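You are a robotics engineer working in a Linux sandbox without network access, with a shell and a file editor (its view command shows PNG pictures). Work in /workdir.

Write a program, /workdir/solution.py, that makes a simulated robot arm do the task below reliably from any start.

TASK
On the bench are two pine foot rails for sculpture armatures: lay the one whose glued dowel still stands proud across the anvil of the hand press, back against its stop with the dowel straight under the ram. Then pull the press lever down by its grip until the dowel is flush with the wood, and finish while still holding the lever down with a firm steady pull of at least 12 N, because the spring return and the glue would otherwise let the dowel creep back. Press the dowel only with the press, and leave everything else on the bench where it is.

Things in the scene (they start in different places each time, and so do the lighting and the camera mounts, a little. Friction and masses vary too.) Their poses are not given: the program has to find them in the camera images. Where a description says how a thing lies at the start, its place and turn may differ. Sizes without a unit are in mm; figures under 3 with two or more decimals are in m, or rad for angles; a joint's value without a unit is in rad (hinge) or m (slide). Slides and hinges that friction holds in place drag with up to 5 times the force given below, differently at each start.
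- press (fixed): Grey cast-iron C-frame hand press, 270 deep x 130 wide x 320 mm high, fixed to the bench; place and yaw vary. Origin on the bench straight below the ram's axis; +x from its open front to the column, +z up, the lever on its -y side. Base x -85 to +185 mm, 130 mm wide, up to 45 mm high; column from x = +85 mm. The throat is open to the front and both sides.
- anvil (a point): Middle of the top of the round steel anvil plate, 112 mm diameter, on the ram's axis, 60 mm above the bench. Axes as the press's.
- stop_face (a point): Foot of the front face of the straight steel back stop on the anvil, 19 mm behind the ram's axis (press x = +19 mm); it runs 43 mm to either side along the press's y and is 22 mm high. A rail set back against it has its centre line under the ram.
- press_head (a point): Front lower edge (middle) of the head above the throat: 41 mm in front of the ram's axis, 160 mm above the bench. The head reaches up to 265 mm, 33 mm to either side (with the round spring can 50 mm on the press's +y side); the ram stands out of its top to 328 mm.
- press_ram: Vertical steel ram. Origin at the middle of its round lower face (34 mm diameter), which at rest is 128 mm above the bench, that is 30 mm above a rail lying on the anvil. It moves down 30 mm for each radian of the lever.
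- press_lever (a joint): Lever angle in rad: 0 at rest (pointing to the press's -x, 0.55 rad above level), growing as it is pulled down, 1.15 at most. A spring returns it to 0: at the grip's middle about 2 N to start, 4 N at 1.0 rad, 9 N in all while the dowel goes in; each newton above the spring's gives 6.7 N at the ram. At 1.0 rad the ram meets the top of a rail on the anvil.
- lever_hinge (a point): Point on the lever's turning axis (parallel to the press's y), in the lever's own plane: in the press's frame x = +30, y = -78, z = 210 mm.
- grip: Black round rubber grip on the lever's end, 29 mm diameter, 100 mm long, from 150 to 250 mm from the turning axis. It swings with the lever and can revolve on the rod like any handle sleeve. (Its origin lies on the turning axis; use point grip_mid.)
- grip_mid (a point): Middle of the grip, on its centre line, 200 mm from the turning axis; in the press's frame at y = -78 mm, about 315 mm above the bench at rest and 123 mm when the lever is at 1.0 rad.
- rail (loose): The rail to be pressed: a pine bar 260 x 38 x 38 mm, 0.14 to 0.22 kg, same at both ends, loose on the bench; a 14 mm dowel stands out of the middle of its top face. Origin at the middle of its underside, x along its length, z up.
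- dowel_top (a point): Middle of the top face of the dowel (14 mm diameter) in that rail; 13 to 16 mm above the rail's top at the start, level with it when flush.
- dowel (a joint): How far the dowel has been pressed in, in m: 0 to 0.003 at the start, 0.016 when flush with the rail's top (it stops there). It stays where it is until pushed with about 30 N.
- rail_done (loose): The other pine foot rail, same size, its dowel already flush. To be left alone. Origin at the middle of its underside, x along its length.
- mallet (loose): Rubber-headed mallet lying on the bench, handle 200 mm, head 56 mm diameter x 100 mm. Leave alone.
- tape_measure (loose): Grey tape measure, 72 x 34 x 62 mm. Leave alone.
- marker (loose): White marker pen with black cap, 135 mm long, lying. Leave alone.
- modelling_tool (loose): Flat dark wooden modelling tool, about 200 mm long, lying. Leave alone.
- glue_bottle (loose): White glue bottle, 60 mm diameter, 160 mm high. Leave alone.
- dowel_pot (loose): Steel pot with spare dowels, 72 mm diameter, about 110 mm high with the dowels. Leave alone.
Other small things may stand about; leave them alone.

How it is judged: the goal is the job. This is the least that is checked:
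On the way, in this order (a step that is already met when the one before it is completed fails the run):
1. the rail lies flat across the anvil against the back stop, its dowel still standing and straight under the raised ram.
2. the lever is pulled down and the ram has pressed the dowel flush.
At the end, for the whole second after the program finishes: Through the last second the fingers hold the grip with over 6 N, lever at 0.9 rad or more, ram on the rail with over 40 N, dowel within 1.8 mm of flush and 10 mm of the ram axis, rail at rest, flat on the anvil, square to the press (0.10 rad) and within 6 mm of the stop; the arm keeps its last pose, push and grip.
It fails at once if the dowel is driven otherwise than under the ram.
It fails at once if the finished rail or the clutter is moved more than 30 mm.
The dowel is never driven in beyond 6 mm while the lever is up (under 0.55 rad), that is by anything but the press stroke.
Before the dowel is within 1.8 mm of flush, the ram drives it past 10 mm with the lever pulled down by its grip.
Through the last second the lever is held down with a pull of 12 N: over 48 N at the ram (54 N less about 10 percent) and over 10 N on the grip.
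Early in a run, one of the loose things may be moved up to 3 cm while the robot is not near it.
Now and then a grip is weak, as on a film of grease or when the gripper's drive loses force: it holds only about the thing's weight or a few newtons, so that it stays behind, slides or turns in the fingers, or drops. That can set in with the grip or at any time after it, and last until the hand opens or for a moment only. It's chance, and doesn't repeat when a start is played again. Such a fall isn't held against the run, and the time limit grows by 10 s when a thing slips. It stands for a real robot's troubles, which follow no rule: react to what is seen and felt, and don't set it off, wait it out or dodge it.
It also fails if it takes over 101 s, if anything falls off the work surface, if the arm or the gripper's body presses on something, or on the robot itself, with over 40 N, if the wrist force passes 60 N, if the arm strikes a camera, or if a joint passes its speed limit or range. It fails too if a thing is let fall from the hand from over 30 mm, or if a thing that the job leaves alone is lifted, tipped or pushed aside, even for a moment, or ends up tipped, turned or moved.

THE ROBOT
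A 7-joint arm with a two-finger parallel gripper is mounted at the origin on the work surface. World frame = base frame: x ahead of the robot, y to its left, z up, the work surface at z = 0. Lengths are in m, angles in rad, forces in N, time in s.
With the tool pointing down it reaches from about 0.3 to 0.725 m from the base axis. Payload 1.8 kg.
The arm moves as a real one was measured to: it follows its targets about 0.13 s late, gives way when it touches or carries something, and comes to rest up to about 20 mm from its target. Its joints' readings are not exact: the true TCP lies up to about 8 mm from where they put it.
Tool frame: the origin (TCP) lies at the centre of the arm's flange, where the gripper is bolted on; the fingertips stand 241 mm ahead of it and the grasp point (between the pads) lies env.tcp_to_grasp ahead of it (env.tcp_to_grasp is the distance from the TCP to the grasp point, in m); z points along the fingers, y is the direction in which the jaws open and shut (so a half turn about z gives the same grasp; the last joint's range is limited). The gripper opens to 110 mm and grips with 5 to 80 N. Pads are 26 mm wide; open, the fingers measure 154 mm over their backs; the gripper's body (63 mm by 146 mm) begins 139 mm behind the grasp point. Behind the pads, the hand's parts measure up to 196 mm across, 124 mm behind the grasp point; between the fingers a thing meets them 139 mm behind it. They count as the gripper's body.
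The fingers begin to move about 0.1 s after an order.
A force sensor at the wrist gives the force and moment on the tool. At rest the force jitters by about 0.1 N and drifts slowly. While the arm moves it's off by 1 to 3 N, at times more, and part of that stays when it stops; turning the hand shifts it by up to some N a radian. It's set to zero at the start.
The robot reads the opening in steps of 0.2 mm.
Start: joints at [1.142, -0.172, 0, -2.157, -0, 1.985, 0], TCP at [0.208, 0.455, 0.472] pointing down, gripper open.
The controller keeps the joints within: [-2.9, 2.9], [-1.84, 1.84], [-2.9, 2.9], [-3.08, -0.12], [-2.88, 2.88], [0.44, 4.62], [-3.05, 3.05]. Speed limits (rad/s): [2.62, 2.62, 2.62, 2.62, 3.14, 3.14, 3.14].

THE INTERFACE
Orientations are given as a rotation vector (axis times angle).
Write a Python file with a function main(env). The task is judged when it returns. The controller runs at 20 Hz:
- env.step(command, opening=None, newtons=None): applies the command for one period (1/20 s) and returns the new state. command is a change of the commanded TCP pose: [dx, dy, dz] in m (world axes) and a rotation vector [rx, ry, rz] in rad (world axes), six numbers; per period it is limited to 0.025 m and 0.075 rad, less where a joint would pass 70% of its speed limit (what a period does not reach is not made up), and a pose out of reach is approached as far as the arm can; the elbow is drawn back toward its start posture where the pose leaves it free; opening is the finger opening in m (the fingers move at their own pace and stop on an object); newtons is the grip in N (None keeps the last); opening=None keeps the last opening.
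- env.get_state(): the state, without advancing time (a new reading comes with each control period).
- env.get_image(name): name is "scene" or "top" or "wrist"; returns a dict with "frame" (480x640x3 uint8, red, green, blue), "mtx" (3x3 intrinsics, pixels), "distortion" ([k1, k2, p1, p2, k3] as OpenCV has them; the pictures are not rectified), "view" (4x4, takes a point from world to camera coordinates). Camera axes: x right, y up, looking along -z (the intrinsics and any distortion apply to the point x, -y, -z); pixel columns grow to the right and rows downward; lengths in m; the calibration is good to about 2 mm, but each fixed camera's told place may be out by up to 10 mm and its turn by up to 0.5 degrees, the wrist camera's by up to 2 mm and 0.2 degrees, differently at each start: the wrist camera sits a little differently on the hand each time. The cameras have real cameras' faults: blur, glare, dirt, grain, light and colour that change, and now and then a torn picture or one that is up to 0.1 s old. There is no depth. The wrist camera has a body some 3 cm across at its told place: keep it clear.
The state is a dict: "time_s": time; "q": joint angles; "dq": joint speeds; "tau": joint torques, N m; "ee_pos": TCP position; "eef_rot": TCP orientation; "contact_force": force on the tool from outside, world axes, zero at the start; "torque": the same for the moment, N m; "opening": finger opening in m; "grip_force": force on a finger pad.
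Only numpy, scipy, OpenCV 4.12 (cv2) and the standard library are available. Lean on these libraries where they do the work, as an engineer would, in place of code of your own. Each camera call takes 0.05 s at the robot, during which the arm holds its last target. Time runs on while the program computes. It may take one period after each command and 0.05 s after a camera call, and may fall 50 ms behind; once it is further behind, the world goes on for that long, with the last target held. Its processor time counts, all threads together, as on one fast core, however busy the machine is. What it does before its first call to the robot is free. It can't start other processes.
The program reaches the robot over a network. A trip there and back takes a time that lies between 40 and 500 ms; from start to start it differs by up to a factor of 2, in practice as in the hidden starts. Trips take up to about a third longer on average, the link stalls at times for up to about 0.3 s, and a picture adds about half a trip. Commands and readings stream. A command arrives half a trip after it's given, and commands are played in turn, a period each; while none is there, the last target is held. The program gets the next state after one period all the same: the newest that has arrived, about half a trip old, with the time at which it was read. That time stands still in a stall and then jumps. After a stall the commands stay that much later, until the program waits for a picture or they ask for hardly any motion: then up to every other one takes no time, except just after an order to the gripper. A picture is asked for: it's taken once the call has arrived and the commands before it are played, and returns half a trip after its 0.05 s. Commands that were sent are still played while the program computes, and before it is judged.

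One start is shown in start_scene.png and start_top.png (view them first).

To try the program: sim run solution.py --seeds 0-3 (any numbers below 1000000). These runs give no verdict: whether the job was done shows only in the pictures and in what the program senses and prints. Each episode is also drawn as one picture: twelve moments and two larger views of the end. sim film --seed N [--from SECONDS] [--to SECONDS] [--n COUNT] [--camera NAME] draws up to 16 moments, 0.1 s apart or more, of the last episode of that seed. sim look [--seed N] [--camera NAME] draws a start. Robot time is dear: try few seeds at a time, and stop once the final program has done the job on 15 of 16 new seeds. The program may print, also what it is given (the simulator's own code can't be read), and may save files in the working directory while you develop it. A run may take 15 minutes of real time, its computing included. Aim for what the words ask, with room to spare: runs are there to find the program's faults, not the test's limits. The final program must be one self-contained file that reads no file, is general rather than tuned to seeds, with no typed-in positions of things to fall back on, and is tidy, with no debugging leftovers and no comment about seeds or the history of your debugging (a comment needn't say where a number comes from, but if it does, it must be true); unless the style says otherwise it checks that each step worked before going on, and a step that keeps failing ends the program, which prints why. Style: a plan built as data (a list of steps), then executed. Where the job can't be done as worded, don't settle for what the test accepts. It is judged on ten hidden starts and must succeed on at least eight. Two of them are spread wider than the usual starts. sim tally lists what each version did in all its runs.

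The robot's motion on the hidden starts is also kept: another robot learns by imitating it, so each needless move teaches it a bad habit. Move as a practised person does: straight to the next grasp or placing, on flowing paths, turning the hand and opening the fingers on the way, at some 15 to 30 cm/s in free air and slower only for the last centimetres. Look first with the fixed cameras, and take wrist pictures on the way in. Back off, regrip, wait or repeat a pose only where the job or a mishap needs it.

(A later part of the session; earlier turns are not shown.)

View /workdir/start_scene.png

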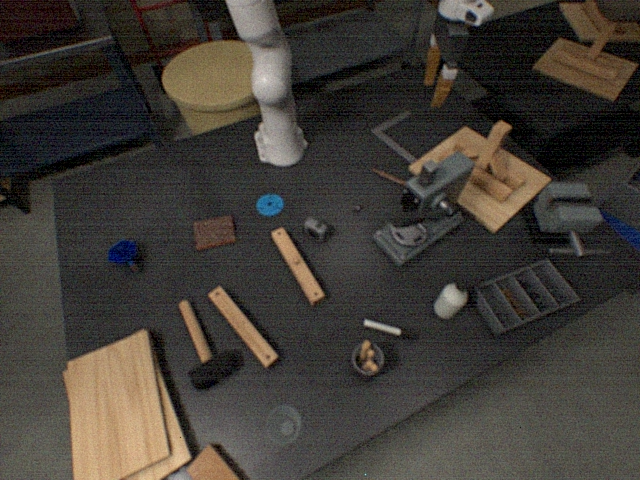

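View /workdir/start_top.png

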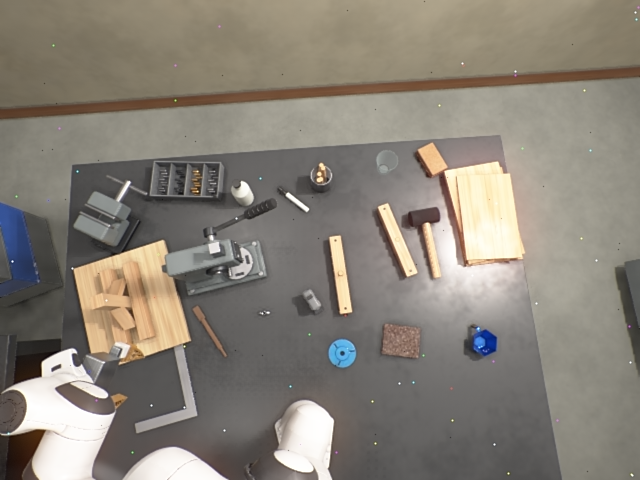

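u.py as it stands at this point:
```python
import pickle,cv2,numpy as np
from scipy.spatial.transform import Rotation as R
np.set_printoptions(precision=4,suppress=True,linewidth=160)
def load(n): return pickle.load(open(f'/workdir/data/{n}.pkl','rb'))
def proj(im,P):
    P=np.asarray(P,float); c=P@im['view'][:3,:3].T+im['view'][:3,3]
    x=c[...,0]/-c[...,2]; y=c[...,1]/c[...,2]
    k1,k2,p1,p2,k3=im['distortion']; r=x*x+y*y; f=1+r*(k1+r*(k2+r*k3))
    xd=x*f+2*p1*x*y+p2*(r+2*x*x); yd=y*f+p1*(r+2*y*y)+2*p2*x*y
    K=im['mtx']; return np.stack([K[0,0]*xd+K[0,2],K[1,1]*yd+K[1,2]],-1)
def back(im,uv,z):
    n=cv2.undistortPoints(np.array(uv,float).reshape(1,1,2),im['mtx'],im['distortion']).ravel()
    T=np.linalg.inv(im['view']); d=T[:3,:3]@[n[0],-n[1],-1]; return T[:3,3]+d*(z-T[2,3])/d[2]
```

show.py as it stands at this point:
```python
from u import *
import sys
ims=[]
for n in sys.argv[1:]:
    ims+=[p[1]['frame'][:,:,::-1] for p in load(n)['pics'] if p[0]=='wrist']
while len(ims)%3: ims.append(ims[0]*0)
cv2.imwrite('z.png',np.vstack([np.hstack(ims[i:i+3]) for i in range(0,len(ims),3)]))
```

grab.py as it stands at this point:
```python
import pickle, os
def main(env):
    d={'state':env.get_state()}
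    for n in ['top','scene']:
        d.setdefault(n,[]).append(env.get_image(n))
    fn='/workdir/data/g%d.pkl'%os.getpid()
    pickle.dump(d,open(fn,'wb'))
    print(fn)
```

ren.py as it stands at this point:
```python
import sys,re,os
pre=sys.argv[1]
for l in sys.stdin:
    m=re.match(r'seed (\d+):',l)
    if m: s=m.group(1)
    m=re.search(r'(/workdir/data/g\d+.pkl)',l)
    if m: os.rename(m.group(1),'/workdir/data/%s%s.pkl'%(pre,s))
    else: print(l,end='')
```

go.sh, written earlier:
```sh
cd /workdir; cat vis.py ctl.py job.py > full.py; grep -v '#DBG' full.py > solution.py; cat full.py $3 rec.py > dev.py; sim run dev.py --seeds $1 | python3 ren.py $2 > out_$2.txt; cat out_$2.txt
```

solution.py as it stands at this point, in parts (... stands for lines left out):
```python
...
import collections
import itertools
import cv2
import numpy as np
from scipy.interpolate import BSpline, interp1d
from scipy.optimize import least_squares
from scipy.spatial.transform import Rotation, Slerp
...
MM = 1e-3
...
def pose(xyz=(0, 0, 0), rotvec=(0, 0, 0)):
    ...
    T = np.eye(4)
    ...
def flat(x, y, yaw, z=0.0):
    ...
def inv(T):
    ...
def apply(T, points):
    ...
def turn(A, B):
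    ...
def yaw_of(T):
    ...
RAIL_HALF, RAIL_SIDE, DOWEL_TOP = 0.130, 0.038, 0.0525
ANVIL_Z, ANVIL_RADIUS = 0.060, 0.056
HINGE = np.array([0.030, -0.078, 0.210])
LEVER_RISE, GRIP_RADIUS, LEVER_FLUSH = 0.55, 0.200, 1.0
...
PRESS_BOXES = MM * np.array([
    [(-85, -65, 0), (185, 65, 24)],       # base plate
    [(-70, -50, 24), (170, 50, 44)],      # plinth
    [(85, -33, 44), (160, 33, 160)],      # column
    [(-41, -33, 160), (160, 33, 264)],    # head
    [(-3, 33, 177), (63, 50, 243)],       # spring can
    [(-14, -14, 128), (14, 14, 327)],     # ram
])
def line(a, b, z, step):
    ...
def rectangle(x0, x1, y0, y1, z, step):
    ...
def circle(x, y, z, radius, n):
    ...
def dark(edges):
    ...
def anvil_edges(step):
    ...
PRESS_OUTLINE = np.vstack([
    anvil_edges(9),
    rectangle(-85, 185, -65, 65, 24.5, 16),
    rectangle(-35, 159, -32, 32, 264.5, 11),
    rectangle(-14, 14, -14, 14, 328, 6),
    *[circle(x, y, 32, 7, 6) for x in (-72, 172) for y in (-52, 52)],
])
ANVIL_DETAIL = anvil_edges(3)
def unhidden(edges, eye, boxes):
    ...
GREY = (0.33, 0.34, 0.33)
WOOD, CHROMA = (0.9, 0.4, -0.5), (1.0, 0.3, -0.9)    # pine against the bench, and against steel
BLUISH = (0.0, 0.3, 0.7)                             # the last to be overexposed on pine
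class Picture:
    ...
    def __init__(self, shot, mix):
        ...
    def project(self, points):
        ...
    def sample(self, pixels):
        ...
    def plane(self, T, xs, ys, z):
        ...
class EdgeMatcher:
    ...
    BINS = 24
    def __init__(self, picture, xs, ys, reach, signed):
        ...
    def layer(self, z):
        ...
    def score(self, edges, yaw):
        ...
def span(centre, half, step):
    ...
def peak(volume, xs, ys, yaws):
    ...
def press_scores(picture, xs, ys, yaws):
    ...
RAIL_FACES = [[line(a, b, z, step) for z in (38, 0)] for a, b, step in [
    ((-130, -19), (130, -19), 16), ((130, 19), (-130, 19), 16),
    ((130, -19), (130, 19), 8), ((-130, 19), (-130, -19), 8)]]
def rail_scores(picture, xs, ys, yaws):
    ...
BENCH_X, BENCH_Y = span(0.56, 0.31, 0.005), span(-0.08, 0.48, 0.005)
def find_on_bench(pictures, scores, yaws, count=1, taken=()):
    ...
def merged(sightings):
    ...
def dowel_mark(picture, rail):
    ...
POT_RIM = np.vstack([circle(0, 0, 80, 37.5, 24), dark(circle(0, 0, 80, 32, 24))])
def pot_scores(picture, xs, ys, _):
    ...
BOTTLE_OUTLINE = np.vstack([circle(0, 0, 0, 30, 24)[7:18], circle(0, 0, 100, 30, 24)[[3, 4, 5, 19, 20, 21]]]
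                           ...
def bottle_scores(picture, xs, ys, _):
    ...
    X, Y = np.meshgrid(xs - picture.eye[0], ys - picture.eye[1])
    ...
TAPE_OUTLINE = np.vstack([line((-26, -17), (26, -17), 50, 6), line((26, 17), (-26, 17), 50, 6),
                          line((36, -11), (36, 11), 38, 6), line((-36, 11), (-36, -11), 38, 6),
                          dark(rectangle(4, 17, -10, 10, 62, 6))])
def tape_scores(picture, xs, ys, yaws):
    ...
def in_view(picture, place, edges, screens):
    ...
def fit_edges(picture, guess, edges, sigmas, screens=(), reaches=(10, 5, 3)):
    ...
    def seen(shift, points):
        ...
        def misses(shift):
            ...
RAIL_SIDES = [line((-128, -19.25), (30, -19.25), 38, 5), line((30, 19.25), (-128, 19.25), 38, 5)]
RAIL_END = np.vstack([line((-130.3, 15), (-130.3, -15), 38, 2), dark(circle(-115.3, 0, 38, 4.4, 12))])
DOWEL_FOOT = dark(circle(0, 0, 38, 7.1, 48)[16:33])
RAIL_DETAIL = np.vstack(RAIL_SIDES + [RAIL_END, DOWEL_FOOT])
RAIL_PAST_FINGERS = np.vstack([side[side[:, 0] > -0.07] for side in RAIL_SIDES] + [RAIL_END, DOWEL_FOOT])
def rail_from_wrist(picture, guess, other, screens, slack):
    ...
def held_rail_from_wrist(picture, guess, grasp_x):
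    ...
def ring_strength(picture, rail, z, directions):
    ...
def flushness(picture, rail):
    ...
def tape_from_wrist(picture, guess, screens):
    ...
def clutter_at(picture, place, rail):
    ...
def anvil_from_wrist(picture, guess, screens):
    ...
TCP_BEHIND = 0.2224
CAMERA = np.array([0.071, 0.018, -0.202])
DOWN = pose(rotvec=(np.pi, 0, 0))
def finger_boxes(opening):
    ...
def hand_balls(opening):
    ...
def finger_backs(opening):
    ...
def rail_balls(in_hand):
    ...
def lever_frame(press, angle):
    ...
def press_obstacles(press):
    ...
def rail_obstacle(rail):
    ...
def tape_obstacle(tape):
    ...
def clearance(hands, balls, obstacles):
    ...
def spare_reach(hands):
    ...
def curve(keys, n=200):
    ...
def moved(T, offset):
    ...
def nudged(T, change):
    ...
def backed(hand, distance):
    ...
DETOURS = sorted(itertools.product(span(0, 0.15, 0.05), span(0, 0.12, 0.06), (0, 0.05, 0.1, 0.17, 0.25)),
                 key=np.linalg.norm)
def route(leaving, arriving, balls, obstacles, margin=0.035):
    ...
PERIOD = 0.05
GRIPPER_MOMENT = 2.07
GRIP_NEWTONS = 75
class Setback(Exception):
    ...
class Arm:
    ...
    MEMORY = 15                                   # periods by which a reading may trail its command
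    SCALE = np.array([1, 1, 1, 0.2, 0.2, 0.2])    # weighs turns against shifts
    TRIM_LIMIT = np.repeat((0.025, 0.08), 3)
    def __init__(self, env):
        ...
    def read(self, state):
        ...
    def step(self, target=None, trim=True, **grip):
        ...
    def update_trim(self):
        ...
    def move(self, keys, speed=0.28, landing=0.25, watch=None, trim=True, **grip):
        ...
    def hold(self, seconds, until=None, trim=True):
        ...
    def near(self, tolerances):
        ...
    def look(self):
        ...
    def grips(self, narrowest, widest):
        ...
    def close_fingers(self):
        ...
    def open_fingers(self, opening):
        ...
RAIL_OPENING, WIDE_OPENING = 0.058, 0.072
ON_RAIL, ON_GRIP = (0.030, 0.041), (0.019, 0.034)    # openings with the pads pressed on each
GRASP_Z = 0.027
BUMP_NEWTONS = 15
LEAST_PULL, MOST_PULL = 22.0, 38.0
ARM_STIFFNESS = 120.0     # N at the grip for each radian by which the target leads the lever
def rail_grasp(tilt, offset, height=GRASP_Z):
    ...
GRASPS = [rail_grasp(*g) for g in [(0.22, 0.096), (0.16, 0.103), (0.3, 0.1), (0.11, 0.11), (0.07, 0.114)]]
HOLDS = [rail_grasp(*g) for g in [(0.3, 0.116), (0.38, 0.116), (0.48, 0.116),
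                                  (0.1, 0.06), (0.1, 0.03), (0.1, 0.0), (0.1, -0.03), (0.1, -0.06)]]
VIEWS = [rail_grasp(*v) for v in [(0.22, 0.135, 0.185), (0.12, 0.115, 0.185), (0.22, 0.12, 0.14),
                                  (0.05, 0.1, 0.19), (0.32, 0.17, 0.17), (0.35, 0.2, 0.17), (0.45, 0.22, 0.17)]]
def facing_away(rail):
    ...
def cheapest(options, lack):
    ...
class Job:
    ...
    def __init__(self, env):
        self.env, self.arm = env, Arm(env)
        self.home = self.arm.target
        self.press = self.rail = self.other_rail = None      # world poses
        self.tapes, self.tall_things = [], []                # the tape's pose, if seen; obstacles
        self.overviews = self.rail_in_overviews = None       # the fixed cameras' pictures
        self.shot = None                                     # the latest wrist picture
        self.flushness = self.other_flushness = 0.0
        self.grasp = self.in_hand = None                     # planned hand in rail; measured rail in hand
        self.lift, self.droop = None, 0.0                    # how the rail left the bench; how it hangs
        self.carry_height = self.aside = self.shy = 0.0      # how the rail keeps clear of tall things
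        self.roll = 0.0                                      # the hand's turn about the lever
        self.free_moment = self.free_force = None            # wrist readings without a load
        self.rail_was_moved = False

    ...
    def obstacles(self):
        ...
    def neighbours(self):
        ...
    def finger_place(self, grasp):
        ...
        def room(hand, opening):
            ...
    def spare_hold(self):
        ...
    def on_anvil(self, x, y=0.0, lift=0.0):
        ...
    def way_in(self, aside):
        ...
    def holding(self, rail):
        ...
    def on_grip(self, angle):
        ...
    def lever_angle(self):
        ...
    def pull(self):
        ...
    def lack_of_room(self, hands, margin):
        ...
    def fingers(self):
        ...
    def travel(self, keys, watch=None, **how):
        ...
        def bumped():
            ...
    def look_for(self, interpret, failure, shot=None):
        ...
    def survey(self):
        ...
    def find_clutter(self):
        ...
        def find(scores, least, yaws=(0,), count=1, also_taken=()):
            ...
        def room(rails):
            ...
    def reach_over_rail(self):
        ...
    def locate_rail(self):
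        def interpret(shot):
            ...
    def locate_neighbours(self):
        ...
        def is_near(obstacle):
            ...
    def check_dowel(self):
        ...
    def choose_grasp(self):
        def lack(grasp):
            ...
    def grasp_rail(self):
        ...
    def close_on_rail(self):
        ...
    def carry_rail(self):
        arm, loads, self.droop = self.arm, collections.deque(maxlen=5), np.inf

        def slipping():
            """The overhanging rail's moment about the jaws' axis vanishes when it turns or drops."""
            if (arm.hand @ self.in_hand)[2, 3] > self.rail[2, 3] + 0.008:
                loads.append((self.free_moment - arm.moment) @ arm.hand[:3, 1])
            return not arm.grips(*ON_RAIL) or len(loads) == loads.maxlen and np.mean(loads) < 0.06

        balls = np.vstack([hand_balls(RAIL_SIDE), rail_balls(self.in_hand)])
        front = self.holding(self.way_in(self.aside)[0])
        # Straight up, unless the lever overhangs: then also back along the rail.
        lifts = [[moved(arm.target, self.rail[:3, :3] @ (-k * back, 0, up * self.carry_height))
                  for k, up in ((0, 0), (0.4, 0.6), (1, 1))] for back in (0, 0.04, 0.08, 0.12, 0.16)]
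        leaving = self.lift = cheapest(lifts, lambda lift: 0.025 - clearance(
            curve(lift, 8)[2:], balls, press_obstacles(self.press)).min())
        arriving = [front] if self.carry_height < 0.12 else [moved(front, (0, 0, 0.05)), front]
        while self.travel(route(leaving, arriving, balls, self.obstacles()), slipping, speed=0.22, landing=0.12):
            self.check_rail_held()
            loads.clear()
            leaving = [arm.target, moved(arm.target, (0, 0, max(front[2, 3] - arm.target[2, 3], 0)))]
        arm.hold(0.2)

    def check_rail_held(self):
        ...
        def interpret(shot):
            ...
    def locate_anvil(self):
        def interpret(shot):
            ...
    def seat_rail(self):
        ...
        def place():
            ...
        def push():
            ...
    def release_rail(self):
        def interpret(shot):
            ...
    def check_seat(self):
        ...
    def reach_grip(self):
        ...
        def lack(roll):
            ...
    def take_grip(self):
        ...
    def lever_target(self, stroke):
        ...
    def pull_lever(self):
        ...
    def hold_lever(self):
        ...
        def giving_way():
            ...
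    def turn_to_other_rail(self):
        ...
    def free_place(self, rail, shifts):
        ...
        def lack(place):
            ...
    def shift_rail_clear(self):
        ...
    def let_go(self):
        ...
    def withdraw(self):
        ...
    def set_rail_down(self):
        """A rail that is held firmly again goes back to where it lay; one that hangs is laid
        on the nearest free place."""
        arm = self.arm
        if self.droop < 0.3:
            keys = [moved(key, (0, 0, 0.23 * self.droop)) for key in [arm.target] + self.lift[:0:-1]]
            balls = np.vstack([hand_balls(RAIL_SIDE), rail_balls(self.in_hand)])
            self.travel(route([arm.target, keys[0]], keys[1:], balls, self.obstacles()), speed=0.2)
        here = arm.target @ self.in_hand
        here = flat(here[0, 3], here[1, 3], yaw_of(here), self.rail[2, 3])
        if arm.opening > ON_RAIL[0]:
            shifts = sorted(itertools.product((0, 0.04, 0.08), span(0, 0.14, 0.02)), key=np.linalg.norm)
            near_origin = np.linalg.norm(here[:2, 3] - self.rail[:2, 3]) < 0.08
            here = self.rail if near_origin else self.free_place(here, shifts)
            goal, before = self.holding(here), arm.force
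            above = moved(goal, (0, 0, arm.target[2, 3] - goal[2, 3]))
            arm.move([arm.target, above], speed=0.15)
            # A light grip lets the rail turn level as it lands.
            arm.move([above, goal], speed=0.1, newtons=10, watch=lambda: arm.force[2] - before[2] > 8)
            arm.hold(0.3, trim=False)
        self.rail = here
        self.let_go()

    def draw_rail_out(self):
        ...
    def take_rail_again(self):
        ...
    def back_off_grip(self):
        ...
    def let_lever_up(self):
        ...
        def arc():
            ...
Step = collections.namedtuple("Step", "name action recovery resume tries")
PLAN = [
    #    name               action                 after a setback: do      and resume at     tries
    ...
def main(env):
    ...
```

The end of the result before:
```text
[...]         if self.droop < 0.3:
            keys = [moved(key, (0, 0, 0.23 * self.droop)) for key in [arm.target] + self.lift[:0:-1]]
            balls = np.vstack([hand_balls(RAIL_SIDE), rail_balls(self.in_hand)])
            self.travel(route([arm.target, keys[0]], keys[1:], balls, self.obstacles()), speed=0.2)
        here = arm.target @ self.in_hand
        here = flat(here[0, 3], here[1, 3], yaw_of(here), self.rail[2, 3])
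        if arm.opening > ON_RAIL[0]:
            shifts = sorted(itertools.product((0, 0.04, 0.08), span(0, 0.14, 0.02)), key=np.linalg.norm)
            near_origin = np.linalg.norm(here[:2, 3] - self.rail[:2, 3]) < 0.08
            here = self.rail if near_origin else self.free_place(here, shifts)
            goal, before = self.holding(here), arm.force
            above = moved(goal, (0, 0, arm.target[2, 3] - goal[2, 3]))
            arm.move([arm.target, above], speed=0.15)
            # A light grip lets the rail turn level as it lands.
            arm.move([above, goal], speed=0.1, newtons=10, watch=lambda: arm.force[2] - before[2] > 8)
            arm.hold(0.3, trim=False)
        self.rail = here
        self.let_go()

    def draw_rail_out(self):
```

```bash
cd /workdir && python3 - <<'E'
j=open('job.py').read()
j=j.replace('''        self.lift, self.droop = None, 0.0                    # how the rail left the bench; how it hangs
''','''        self.origin = self.lift = None                       # where and how the rail left the bench
        self.droop = np.inf                                  # of a rail seen turned in a firm grip
''')
j=j.replace('''        arm, loads, self.droop = self.arm, collections.deque(maxlen=5), np.inf
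''','''        arm, loads = self.arm, collections.deque(maxlen=5)
        self.origin, self.droop = self.rail, np.inf
''')
j=j.replace("if self.droop < 0.3:","if self.droop < 0.33:")
j=j.replace("yaw_of(here), self.rail[2, 3])","yaw_of(here), self.origin[2, 3])")
j=j.replace("here[:2, 3] - self.rail[:2, 3]) < 0.08","here[:2, 3] - self.origin[:2, 3]) < 0.08")
j=j.replace("here = self.rail if near_origin","here = self.origin if near_origin")
open('job.py','w').write(j)
E
cat vis.py ctl.py job.py > full.py; grep -v '#DBG' full.py > solution.py; python3 -m pyflakes solution.py
python3 - <<'E'
from u import load
import solution as S
d=load('s0')
class Env:
    tcp_to_grasp=.2224
    def get_state(s): return d['state']
    def get_image(s,n): return d[n][0]
    def step(s,c,**k): assert S.np.isfinite(c).all(); return d['state']
a=S.Arm(Env()); print(a.move([a.target,a.target]))
E
sim run solution.py --seeds 210-215; sim tally | tail -1
```

```text
False
seed 210: ran (25.56 s, 0.81 s of it while the program computed)
  peaks (forces smoothed over 0.04 s; joint_speed as a share of its limit): {'wrist_N': 24.04, 'joint_speed': 0.44}
  printed:
    Rail seated: dowel 2.1 mm from the ram's axis, 0.025 rad off square.
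    Dowel flush; holding the lever at 1.01 rad with 22 N.
seed 211: ran (23.38 s, 0.44 s of it while the program computed)
  peaks (forces smoothed over 0.04 s; joint_speed as a share of its limit): {'wrist_N': 22.6, 'joint_speed': 0.44}
  printed:
    Rail seated: dowel 0.9 mm from the ram's axis, 0.010 rad off square.
    Dowel flush; holding the lever at 1.04 rad with 21 N.
seed 212: ran (26.27 s, 0.81 s of it while the program computed)
  peaks (forces smoothed over 0.04 s; joint_speed as a share of its limit): {'wrist_N': 32.42, 'joint_speed': 0.39}
  printed:
    Rail seated: dowel 2.2 mm from the ram's axis, 0.007 rad off square.
    Dowel flush; holding the lever at 0.98 rad with 27 N.
seed 213: ran (23.46 s, 0.54 s of it while the program computed)
  peaks (forces smoothed over 0.04 s; joint_speed as a share of its limit): {'wrist_N': 23.24, 'joint_speed': 0.41}
  printed:
    Rail seated: dowel 1.0 mm from the ram's axis, 0.001 rad off square.
    Dowel flush; holding the lever at 1.03 rad with 21 N.
seed 214: ran (30.94 s, 1.07 s of it while the program computed)
  peaks (forces smoothed over 0.04 s; joint_speed as a share of its limit): {'wrist_N': 21.02, 'joint_speed': 0.44}
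  printed:
    Setback at 'check dowel': this rail's dowel is flush.
    Setback at 'check dowel': this rail's dowel is flush.
    Rail seated: dowel 1.5 mm from the ram's axis, 0.008 rad off square.
    Dowel flush; holding the lever at 1.03 rad with 21 N.
seed 215: ran (23.77 s, 0.55 s of it while the program computed)
  peaks (forces smoothed over 0.04 s; joint_speed as a share of its limit): {'wrist_N': 22.71, 'joint_speed': 0.49}
  printed:
    Rail seated: dowel 1.8 mm from the ram's axis, 0.012 rad off square.
    Dowel flush; holding the lever at 1.05 rad with 20 N.
seed 210 drawn, picture: /workdir/pics/film_126_210.png
seed 211 drawn, picture: /workdir/pics/film_126_211.png
seed 212 drawn, picture: /workdir/pics/film_126_212.png
seed 213 drawn, picture: /workdir/pics/film_126_213.png
seed 214 drawn, picture: /workdir/pics/film_126_214.png
seed 215 drawn, picture: /workdir/pics/film_126_215.png
6 run
version 21, solution.py as it stands: 6 runs, on seeds 210-215; peak wrist force 32 N, highest fall 0 mm, largest shift of a thing to be left alone 0 mm
```

View /workdir/pics/film_126_214.png

```bash
cd /workdir && cat > ex.py <<'E'

PLAN=PLAN[:6]
E
bash go.sh 214 m ex.py; python3 show.py m214
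```

View /workdir/z.png

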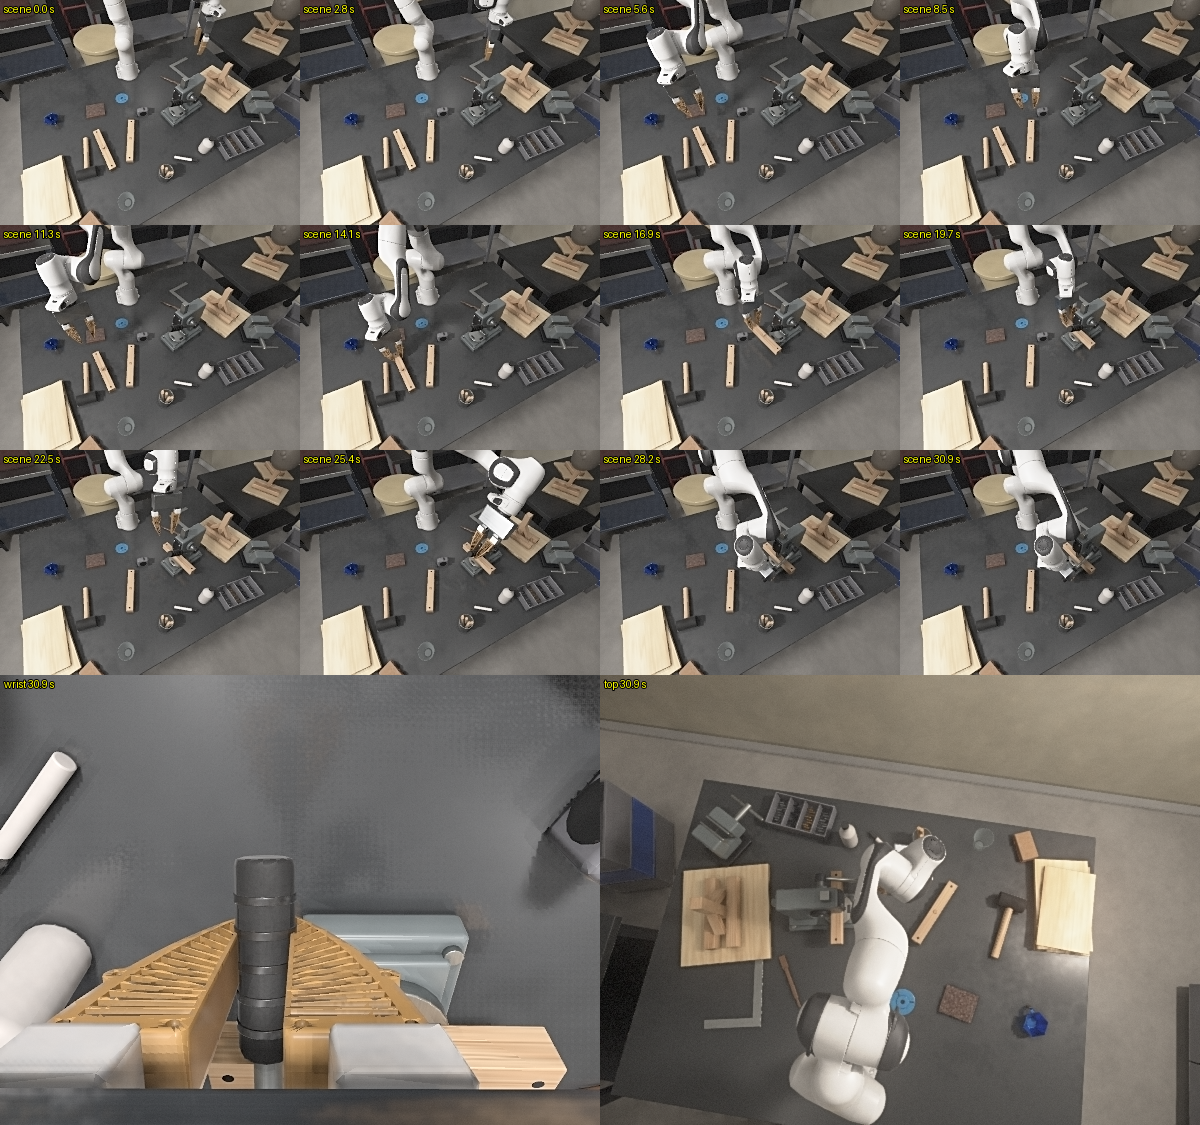

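```text
seed 214: ran (11.75 s, 0.69 s of it while the program computed)
  peaks (forces smoothed over 0.04 s; joint_speed as a share of its limit): {'wrist_N': 1.69, 'joint_speed': 0.39}
  printed:
    0.0 survey
    0.0 find clutter
      gap 0.12385581868344922 2 1 1
    0.0 reach rail
    5.6 locate rail
        the rail is not where it was seen 0.97
      rail [-0.0137  0.0042  0.0139] 0.000817715057963387
    6.0 locate others
    6.0 check dowel
      flushness 2.6562476
    Setback at 'check dowel': this rail's dowel is flush.
    6.0 reach rail
    7.8 locate rail
        the rail is not where it was seen 0.95
      rail [0.0041 0.006  0.0063] -0.014216712628591307
    8.2 locate others
    8.2 check dowel
      flushness 11.535884
    Setback at 'check dowel': this rail's dowel is flush.
    8.2 reach rail
    9.9 locate rail
        the rail is not where it was seen 0.85
      rail [-0.0003  0.0011 -0.0057] 0.005554225590597011
    10.3 locate others
    10.3 check dowel
      flushness 0.3913624
seed 214 drawn, picture: /workdir/pics/film_127_214.png
1 run
```

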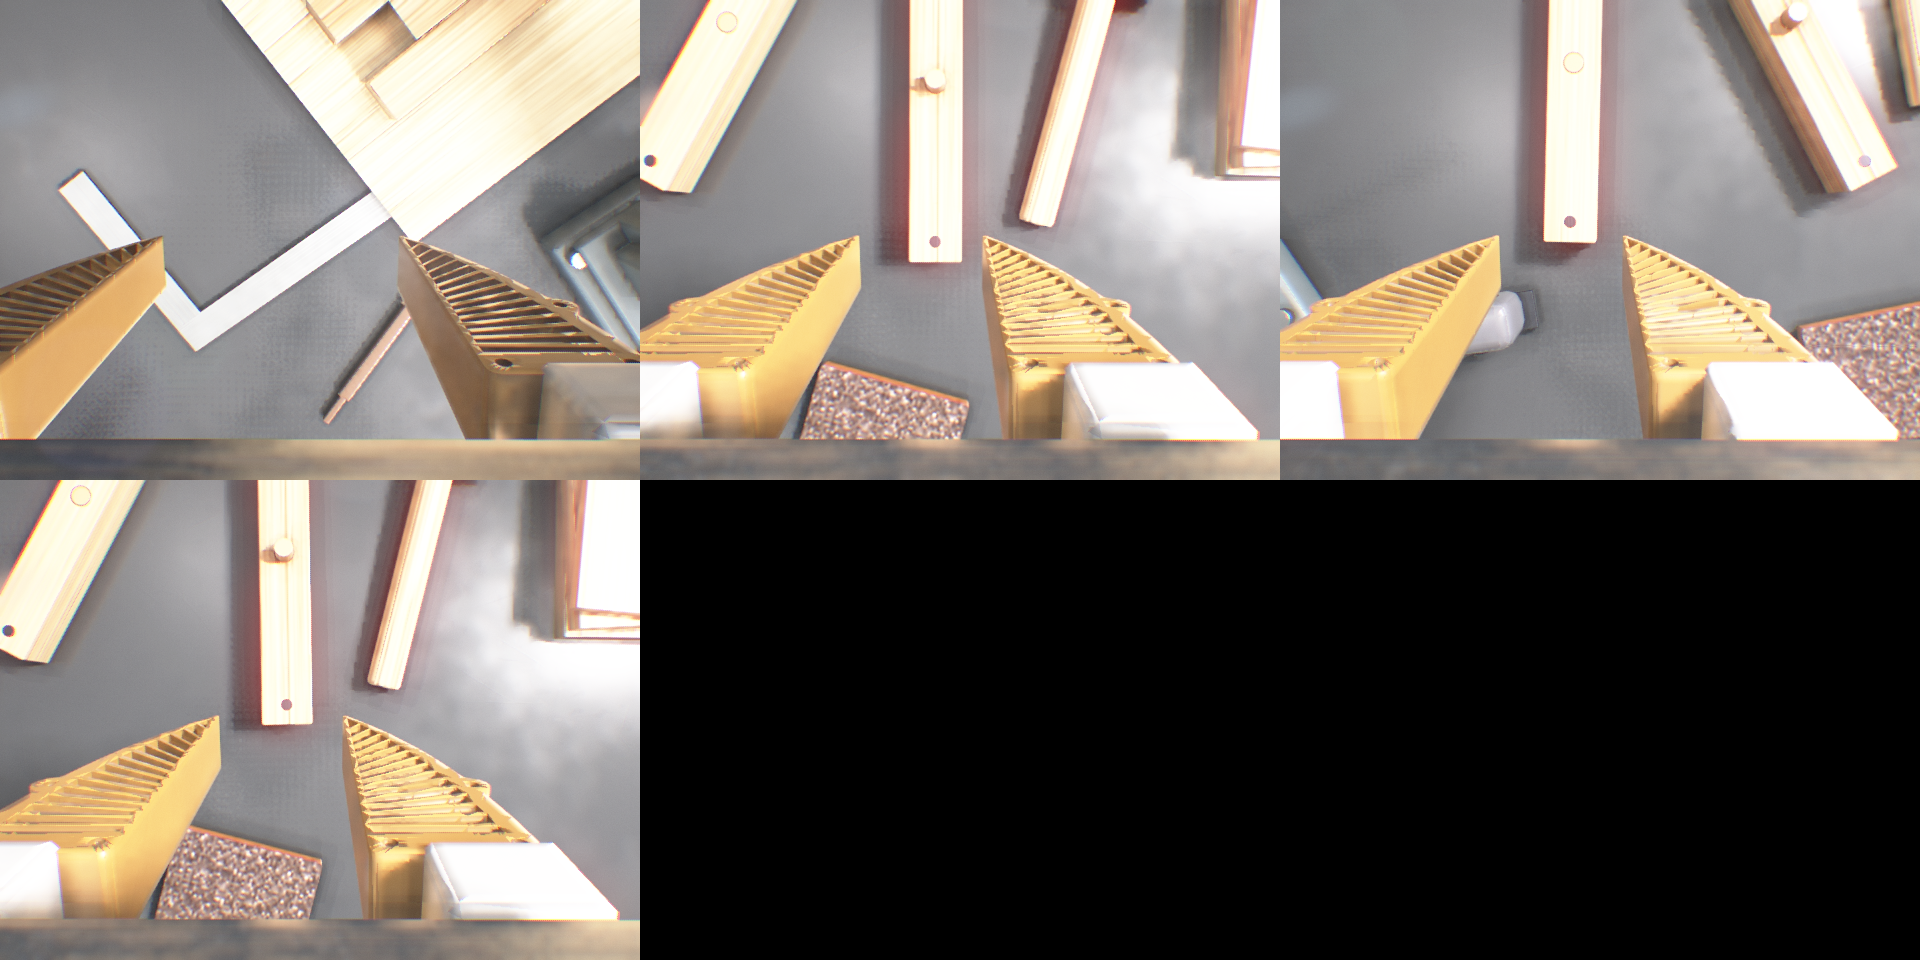

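```bash
cd /workdir && sim run solution.py --seeds 216-220; sim tally | tail -2
```

```text
seed 216: ran (25.5 s, 1.26 s of it while the program computed)
  peaks (forces smoothed over 0.04 s; joint_speed as a share of its limit): {'wrist_N': 20.26, 'joint_speed': 0.47}
  printed:
    Setback at 'check dowel': this rail's dowel is flush.
    Rail seated: dowel 0.3 mm from the ram's axis, 0.005 rad off square.
    Dowel flush; holding the lever at 1.04 rad with 21 N.
seed 217: ran (24.59 s, 0.5 s of it while the program computed)
  peaks (forces smoothed over 0.04 s; joint_speed as a share of its limit): {'wrist_N': 21.34, 'joint_speed': 0.47}
  printed:
    Rail seated: dowel 0.3 mm from the ram's axis, 0.008 rad off square.
    Dowel flush; holding the lever at 1.04 rad with 21 N.
seed 218: ran (25.16 s, 0.74 s of it while the program computed)
  peaks (forces smoothed over 0.04 s; joint_speed as a share of its limit): {'wrist_N': 22.83, 'joint_speed': 0.39}
  printed:
    Rail seated: dowel 0.5 mm from the ram's axis, 0.001 rad off square.
    Dowel flush; holding the lever at 1.06 rad with 21 N.
seed 219: ran (6.52 s, 1.98 s of it while the program computed)
  peaks (forces smoothed over 0.04 s; joint_speed as a share of its limit): {'wrist_N': 0.05, 'joint_speed': 0.0}
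  printed:
    Setback at 'find clutter': the bottle or the pot stands where the rail has to lie, and is to be left alone.
    Setback at 'find clutter': the bottle or the pot stands where the rail has to lie, and is to be left alone.
    Giving up at 'find clutter': the bottle or the pot stands where the rail has to lie, and is to be left alone.
seed 220: ran (31.41 s, 0.52 s of it while the program computed)
  peaks (forces smoothed over 0.04 s; joint_speed as a share of its limit): {'wrist_N': 26.45, 'joint_speed': 0.5}
  printed:
    Setback at 'carry rail': the fingers have lost their hold on the rail.
    Rail seated: dowel 1.6 mm from the ram's axis, 0.029 rad off square.
    Dowel flush; holding the lever at 1.00 rad with 24 N.
seed 216 drawn, picture: /workdir/pics/film_132_216.png
seed 217 drawn, picture: /workdir/pics/film_132_217.png
seed 218 drawn, picture: /workdir/pics/film_132_218.png
seed 220 drawn, picture: /workdir/pics/film_132_220.png
5 run
version 21, solution.py as it stands: 11 runs, on seeds 210-220; peak wrist force 32 N, highest fall 0 mm, largest shift of a thing to be left alone 0 mm
version 22, dev.py: 1 runs, on seeds 214; peak wrist force 2 N, highest fall 0 mm, largest shift of a thing to be left alone 0 mm
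```

View /workdir/pics/film_132_216.png

```bash
cd /workdir && sim run grab.py --seeds 219,216 | python3 ren.py s | tail -1; cat > t9.py <<'E'
from u import *
from full import *
import sys
out=[]
for n in sys.argv[1:]:
    d=load(n); shots=[d['top'][0],d['scene'][0]]
    G=[Picture(x,GREY) for x in shots]
    RR=find_on_bench([Picture(x,WOOD) for x in shots],rail_scores,span(0,np.pi/2,.05),2); R=[merged(r)[0] for r in RR]
    print([(merged(r)[0][:2,3],[round(dowel_mark(p,flat(*pl)),4) for p,(pl,_) in zip(G,r)]) for r in RR])
    P=find_on_bench(G,press_scores,span(np.pi/2,.9,.06))[0]; pr,ps=merged(P)
    tk=[(r,.15,.04) for r in R]+[(pr@pose((.05,0,0)),.15,.08)]
    pots=[merged(p) for p in find_on_bench(G,pot_scores,[0],2,tk)]
    B=find_on_bench(G,bottle_scores,[0],1,tk+[(p,.045,.045) for p,s in pots if s>.3])[0]; bo,bs=merged(B)
    print(n,P,B); print((inv(pr)@bo)[:2,3],[(inv(flat(*p[0]))@flat(*b[0]))[:2,3] for p,b in zip(P,B)])
    ims=[]
    for g,s in zip(G,shots):
        im=s['frame'][:,:,::-1]; c=g.project(apply(pr,(0,-.1,.05))).astype(int)
        im=cv2.resize(im[c[1]-80:c[1]+80,c[0]-90:c[0]+90],None,fx=4,fy=4,interpolation=cv2.INTER_CUBIC)
        for T,E,col in ((bo,np.vstack([circle(0,0,0,30,24),circle(0,0,100,30,24)]),(255,255,0)),(pr,rectangle(-19,19,-130,130,98,8),(0,0,255))):
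            for u in g.project(apply(T,E[:,:3])): cv2.circle(im,tuple(np.int32((u-c+(90.5,80.5))*4)),2,col,-1)
        ims.append(im)
    out.append(np.hstack(ims))
cv2.imwrite('z.png',out[0])
E
python3 t9.py s219 s216 s323
```

View /workdir/z.png

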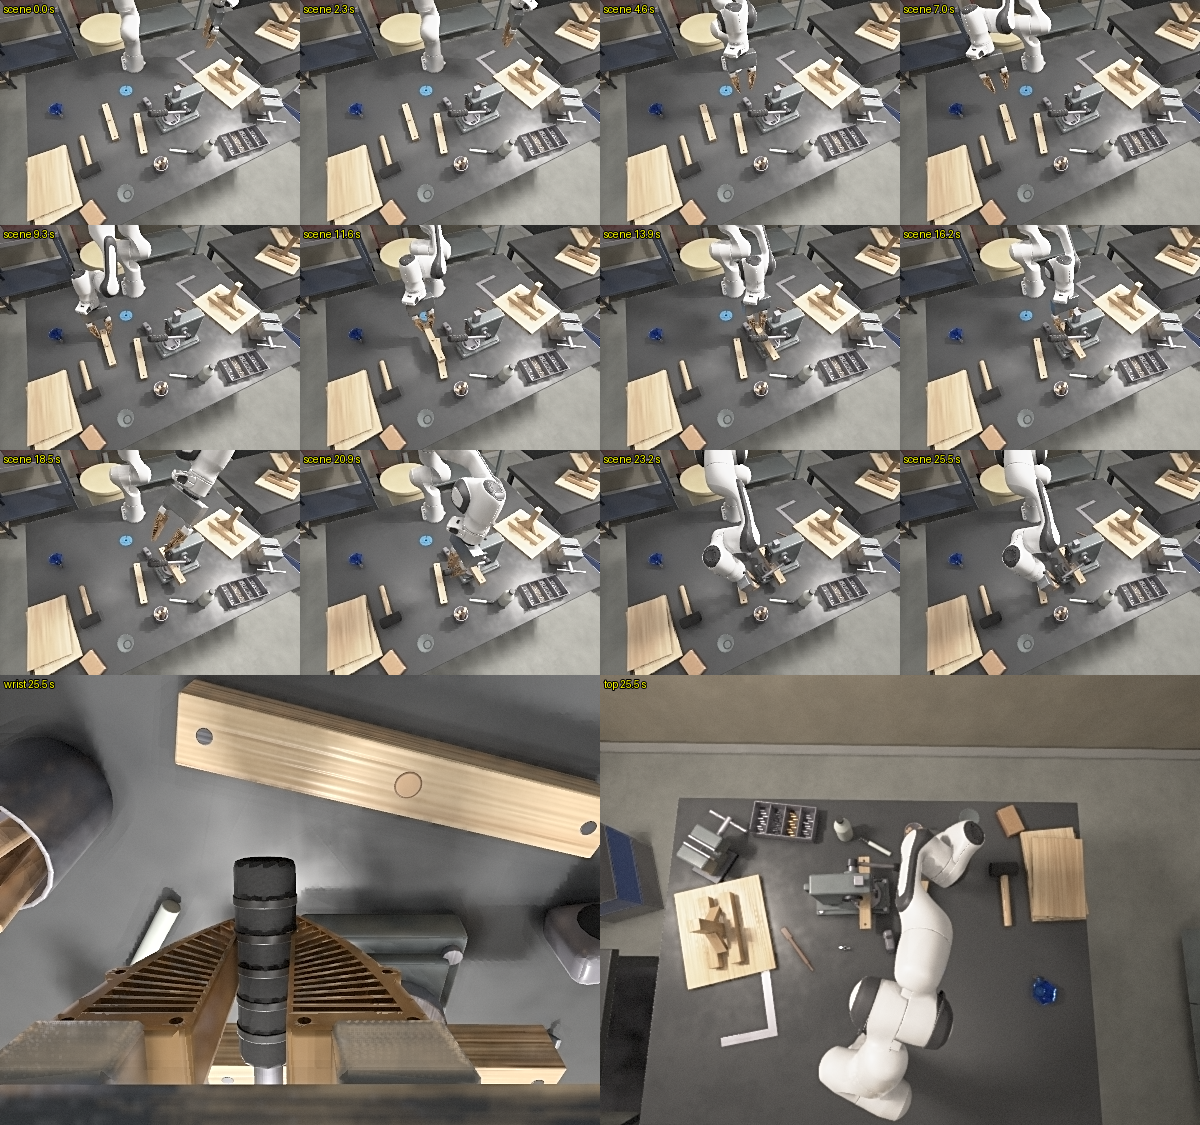

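```text
2 run
[(array([ 0.4839, -0.1749]), [0.0073, 0.0042]), (array([ 0.4409, -0.2949]), [0.0365, 0.034])]
s219 [(array([0.601 , 0.097 , 1.8258]), 0.7018464207649231), (array([0.607 , 0.089 , 1.7958]), 0.4699394404888153)] [(array([ 0.736,  0.11 , -0.06 ]), 0.38842496275901794), (array([ 0.738,  0.106, -0.06 ]), 0.7743937969207764)]
[-0.0209 -0.1337] [array([-0.0215, -0.1339]), array([-0.0127, -0.1315])]
[(array([ 0.4161, -0.3107]), [0.052, 0.0994]), (array([ 0.5591, -0.1677]), [0.0635, 0.0943])]
s216 [(array([0.55  , 0.043 , 1.6158]), 0.6642017960548401), (array([0.546 , 0.033 , 1.6158]), 0.45171472430229187)] [(array([ 0.801,  0.133, -0.06 ]), 0.8054062724113464), (array([ 0.833,  0.153, -0.06 ]), 0.19805583357810974)]
[ 0.0828 -0.2581] [array([ 0.0786, -0.2548]), array([ 0.107 , -0.2921])]
[(array([ 0.53 , -0.156]), [0.0145, 0.0257]), (array([ 0.4536, -0.4324]), [0.0438, 0.1052])]
s323 [(array([0.575 , 0.113 , 1.6908]), 0.6433076858520508), (array([0.567 , 0.125 , 1.6908]), 0.45963552594184875)] [(array([ 0.726,  0.134, -0.06 ]), 0.5646552443504333), (array([ 0.716,  0.148, -0.06 ]), 0.9321622252464294)]
[ 0.0095 -0.1486] [array([ 0.0028, -0.1524]), array([ 0.005 , -0.1507])]
```

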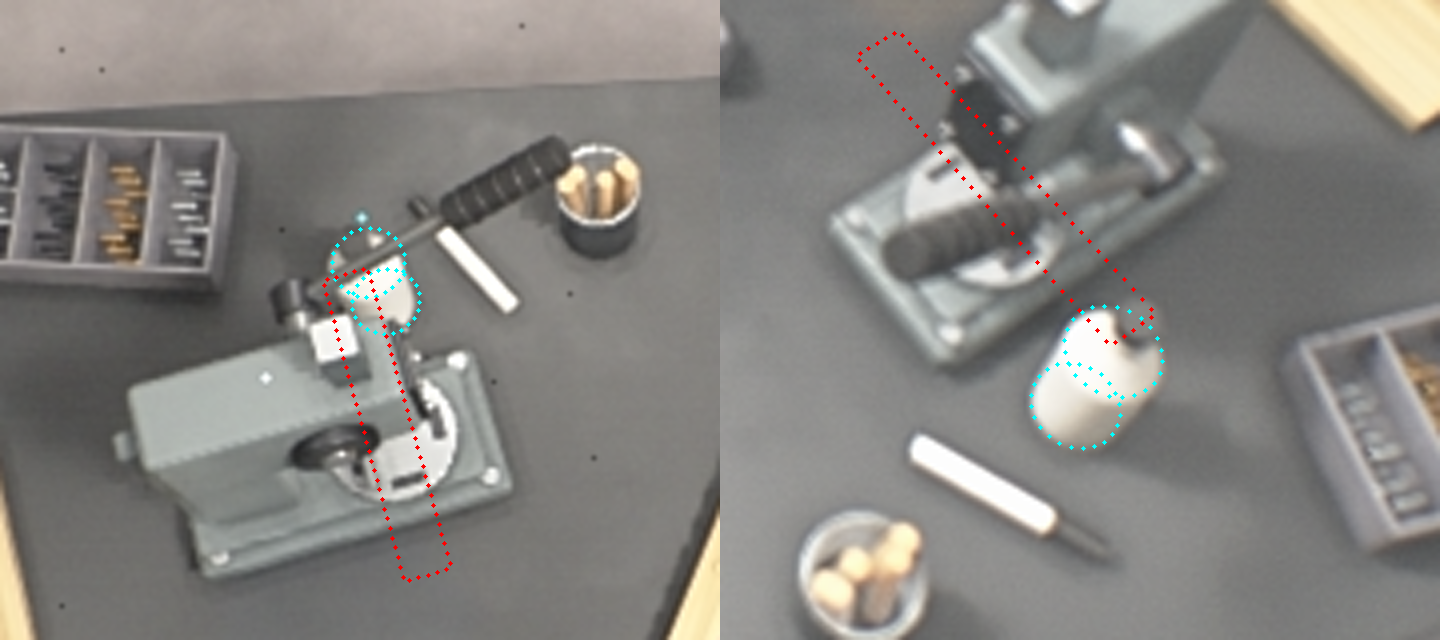

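```bash
cd /workdir && sim run solution.py --seeds 221-225; sim tally | tail -16; python3 - <<'E'
import glob,cv2,numpy as np,re
ims=[]
for s in range(210,226):
    f=sorted(glob.glob(f'pics/film_*_{s}.png'),key=lambda x:int(x.split('_')[1]))
    if not f: continue
    f=f[0] if s==214 else f[-1]
    im=cv2.imread(f)[675:]; im=cv2.resize(im,None,fx=.52,fy=.52,interpolation=cv2.INTER_AREA); cv2.putText(im,str(s),(5,40),0,.8,(0,255,0),2); ims.append(im)
while len(ims)%3: ims.append(ims[0]*0)
cv2.imwrite('z.png',np.vstack([np.hstack(ims[i:i+3]) for i in range(0,len(ims),3)]))
E
grep -n -i -E "seed|dbg|debug|open\(|pickle" solution.py; wc -l solution.py
```

View /workdir/z.png

```text
seed 221: ran (23.31 s, 0.52 s of it while the program computed)
  peaks (forces smoothed over 0.04 s; joint_speed as a share of its limit): {'wrist_N': 21.68, 'joint_speed': 0.46}
  printed:
    Rail seated: dowel 0.3 mm from the ram's axis, 0.009 rad off square.
    Dowel flush; holding the lever at 1.05 rad with 21 N.
seed 222: ran (24.9 s, 0.64 s of it while the program computed)
  peaks (forces smoothed over 0.04 s; joint_speed as a share of its limit): {'wrist_N': 22.68, 'joint_speed': 0.5}
  printed:
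    Rail seated: dowel 3.5 mm from the ram's axis, 0.025 rad off square.
    Dowel flush; holding the lever at 1.03 rad with 21 N.
seed 223: ran (26.23 s, 0.66 s of it while the program computed)
  peaks (forces smoothed over 0.04 s; joint_speed as a share of its limit): {'wrist_N': 26.1, 'joint_speed': 0.5}
  printed:
    Rail seated: dowel 0.9 mm from the ram's axis, 0.007 rad off square.
    Dowel flush; holding the lever at 0.99 rad with 25 N.
seed 224: ran (24.3 s, 0.53 s of it while the program computed)
  peaks (forces smoothed over 0.04 s; joint_speed as a share of its limit): {'wrist_N': 24.62, 'joint_speed': 0.44}
  printed:
    Rail seated: dowel 3.3 mm from the ram's axis, 0.018 rad off square.
    Dowel flush; holding the lever at 1.00 rad with 25 N.
seed 225: ran (23.67 s, 0.67 s of it while the program computed)
  peaks (forces smoothed over 0.04 s; joint_speed as a share of its limit): {'wrist_N': 21.05, 'joint_speed': 0.39}
  printed:
    Rail seated: dowel 1.4 mm from the ram's axis, 0.015 rad off square.
    Dowel flush; holding the lever at 1.02 rad with 22 N.
seed 221 drawn, picture: /workdir/pics/film_139_221.png
seed 222 drawn, picture: /workdir/pics/film_139_222.png
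seed 223 drawn, picture: /workdir/pics/film_139_223.png
seed 224 drawn, picture: /workdir/pics/film_139_224.png
seed 225 drawn, picture: /workdir/pics/film_139_225.png
5 run
versions 1-10: 101 runs
version 11, dev.py: 1 runs, on seeds 105; peak wrist force 3 N, highest fall 27 mm, largest shift of a thing to be left alone 6 mm
version 12, dev.py: 1 runs, on seeds 106; peak wrist force 27 N, highest fall 0 mm, largest shift of a thing to be left alone 0 mm
version 13, solution.py: 4 runs, on seeds 200-203; peak wrist force 27 N, highest fall 0 mm, largest shift of a thing to be left alone 0 mm
version 14, dev.py: 2 runs, on seeds 201-202; peak wrist force 24 N, highest fall 0 mm, largest shift of a thing to be left alone 0 mm
version 15, dev.py: 3 runs, on seeds 202,323,327; peak wrist force 25 N, highest fall 0 mm, largest shift of a thing to be left alone 9 mm
version 16, solution.py: 6 runs, on seeds 204-209; peak wrist force 30 N, highest fall 2 mm, largest shift of a thing to be left alone 10 mm
version 17, dev.py: 1 runs, on seeds 206; peak wrist force 26 N, highest fall 0 mm, largest shift of a thing to be left alone 165 mm
version 18, dev.py: 1 runs, on seeds 206; peak wrist force 26 N, highest fall 6 mm, largest shift of a thing to be left alone 110 mm
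version 19, dev.py: 1 runs, on seeds 206; peak wrist force 26 N, highest fall 1 mm, largest shift of a thing to be left alone 0 mm
version 20, dev.py: 1 runs, on seeds 206; peak wrist force 26 N, highest fall 0 mm, largest shift of a thing to be left alone 0 mm
version 21, solution.py as it stands: 16 runs, on seeds 210-225; peak wrist force 32 N, highest fall 1 mm, largest shift of a thing to be left alone 0 mm
version 22, dev.py: 1 runs, on seeds 214; peak wrist force 2 N, highest fall 0 mm, largest shift of a thing to be left alone 0 mm
1239 solution.py
```

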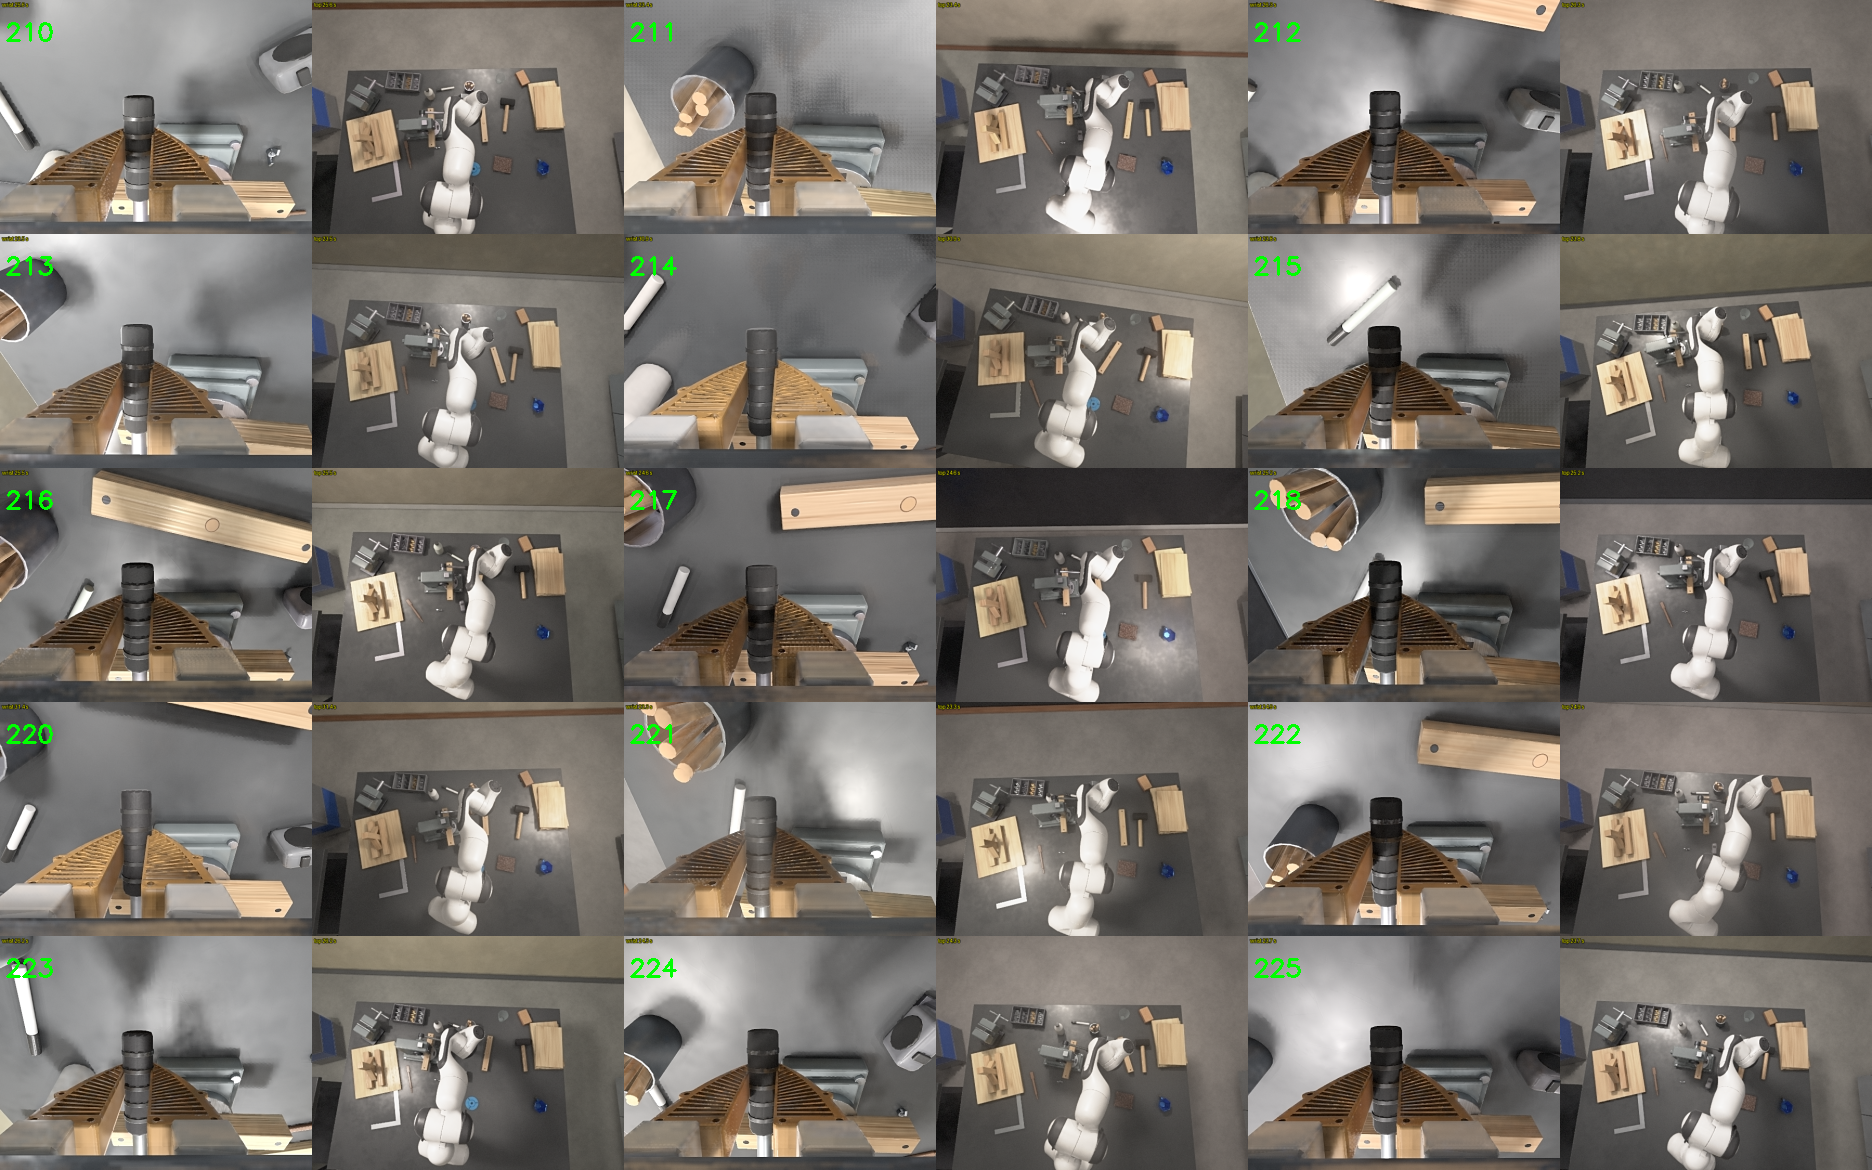

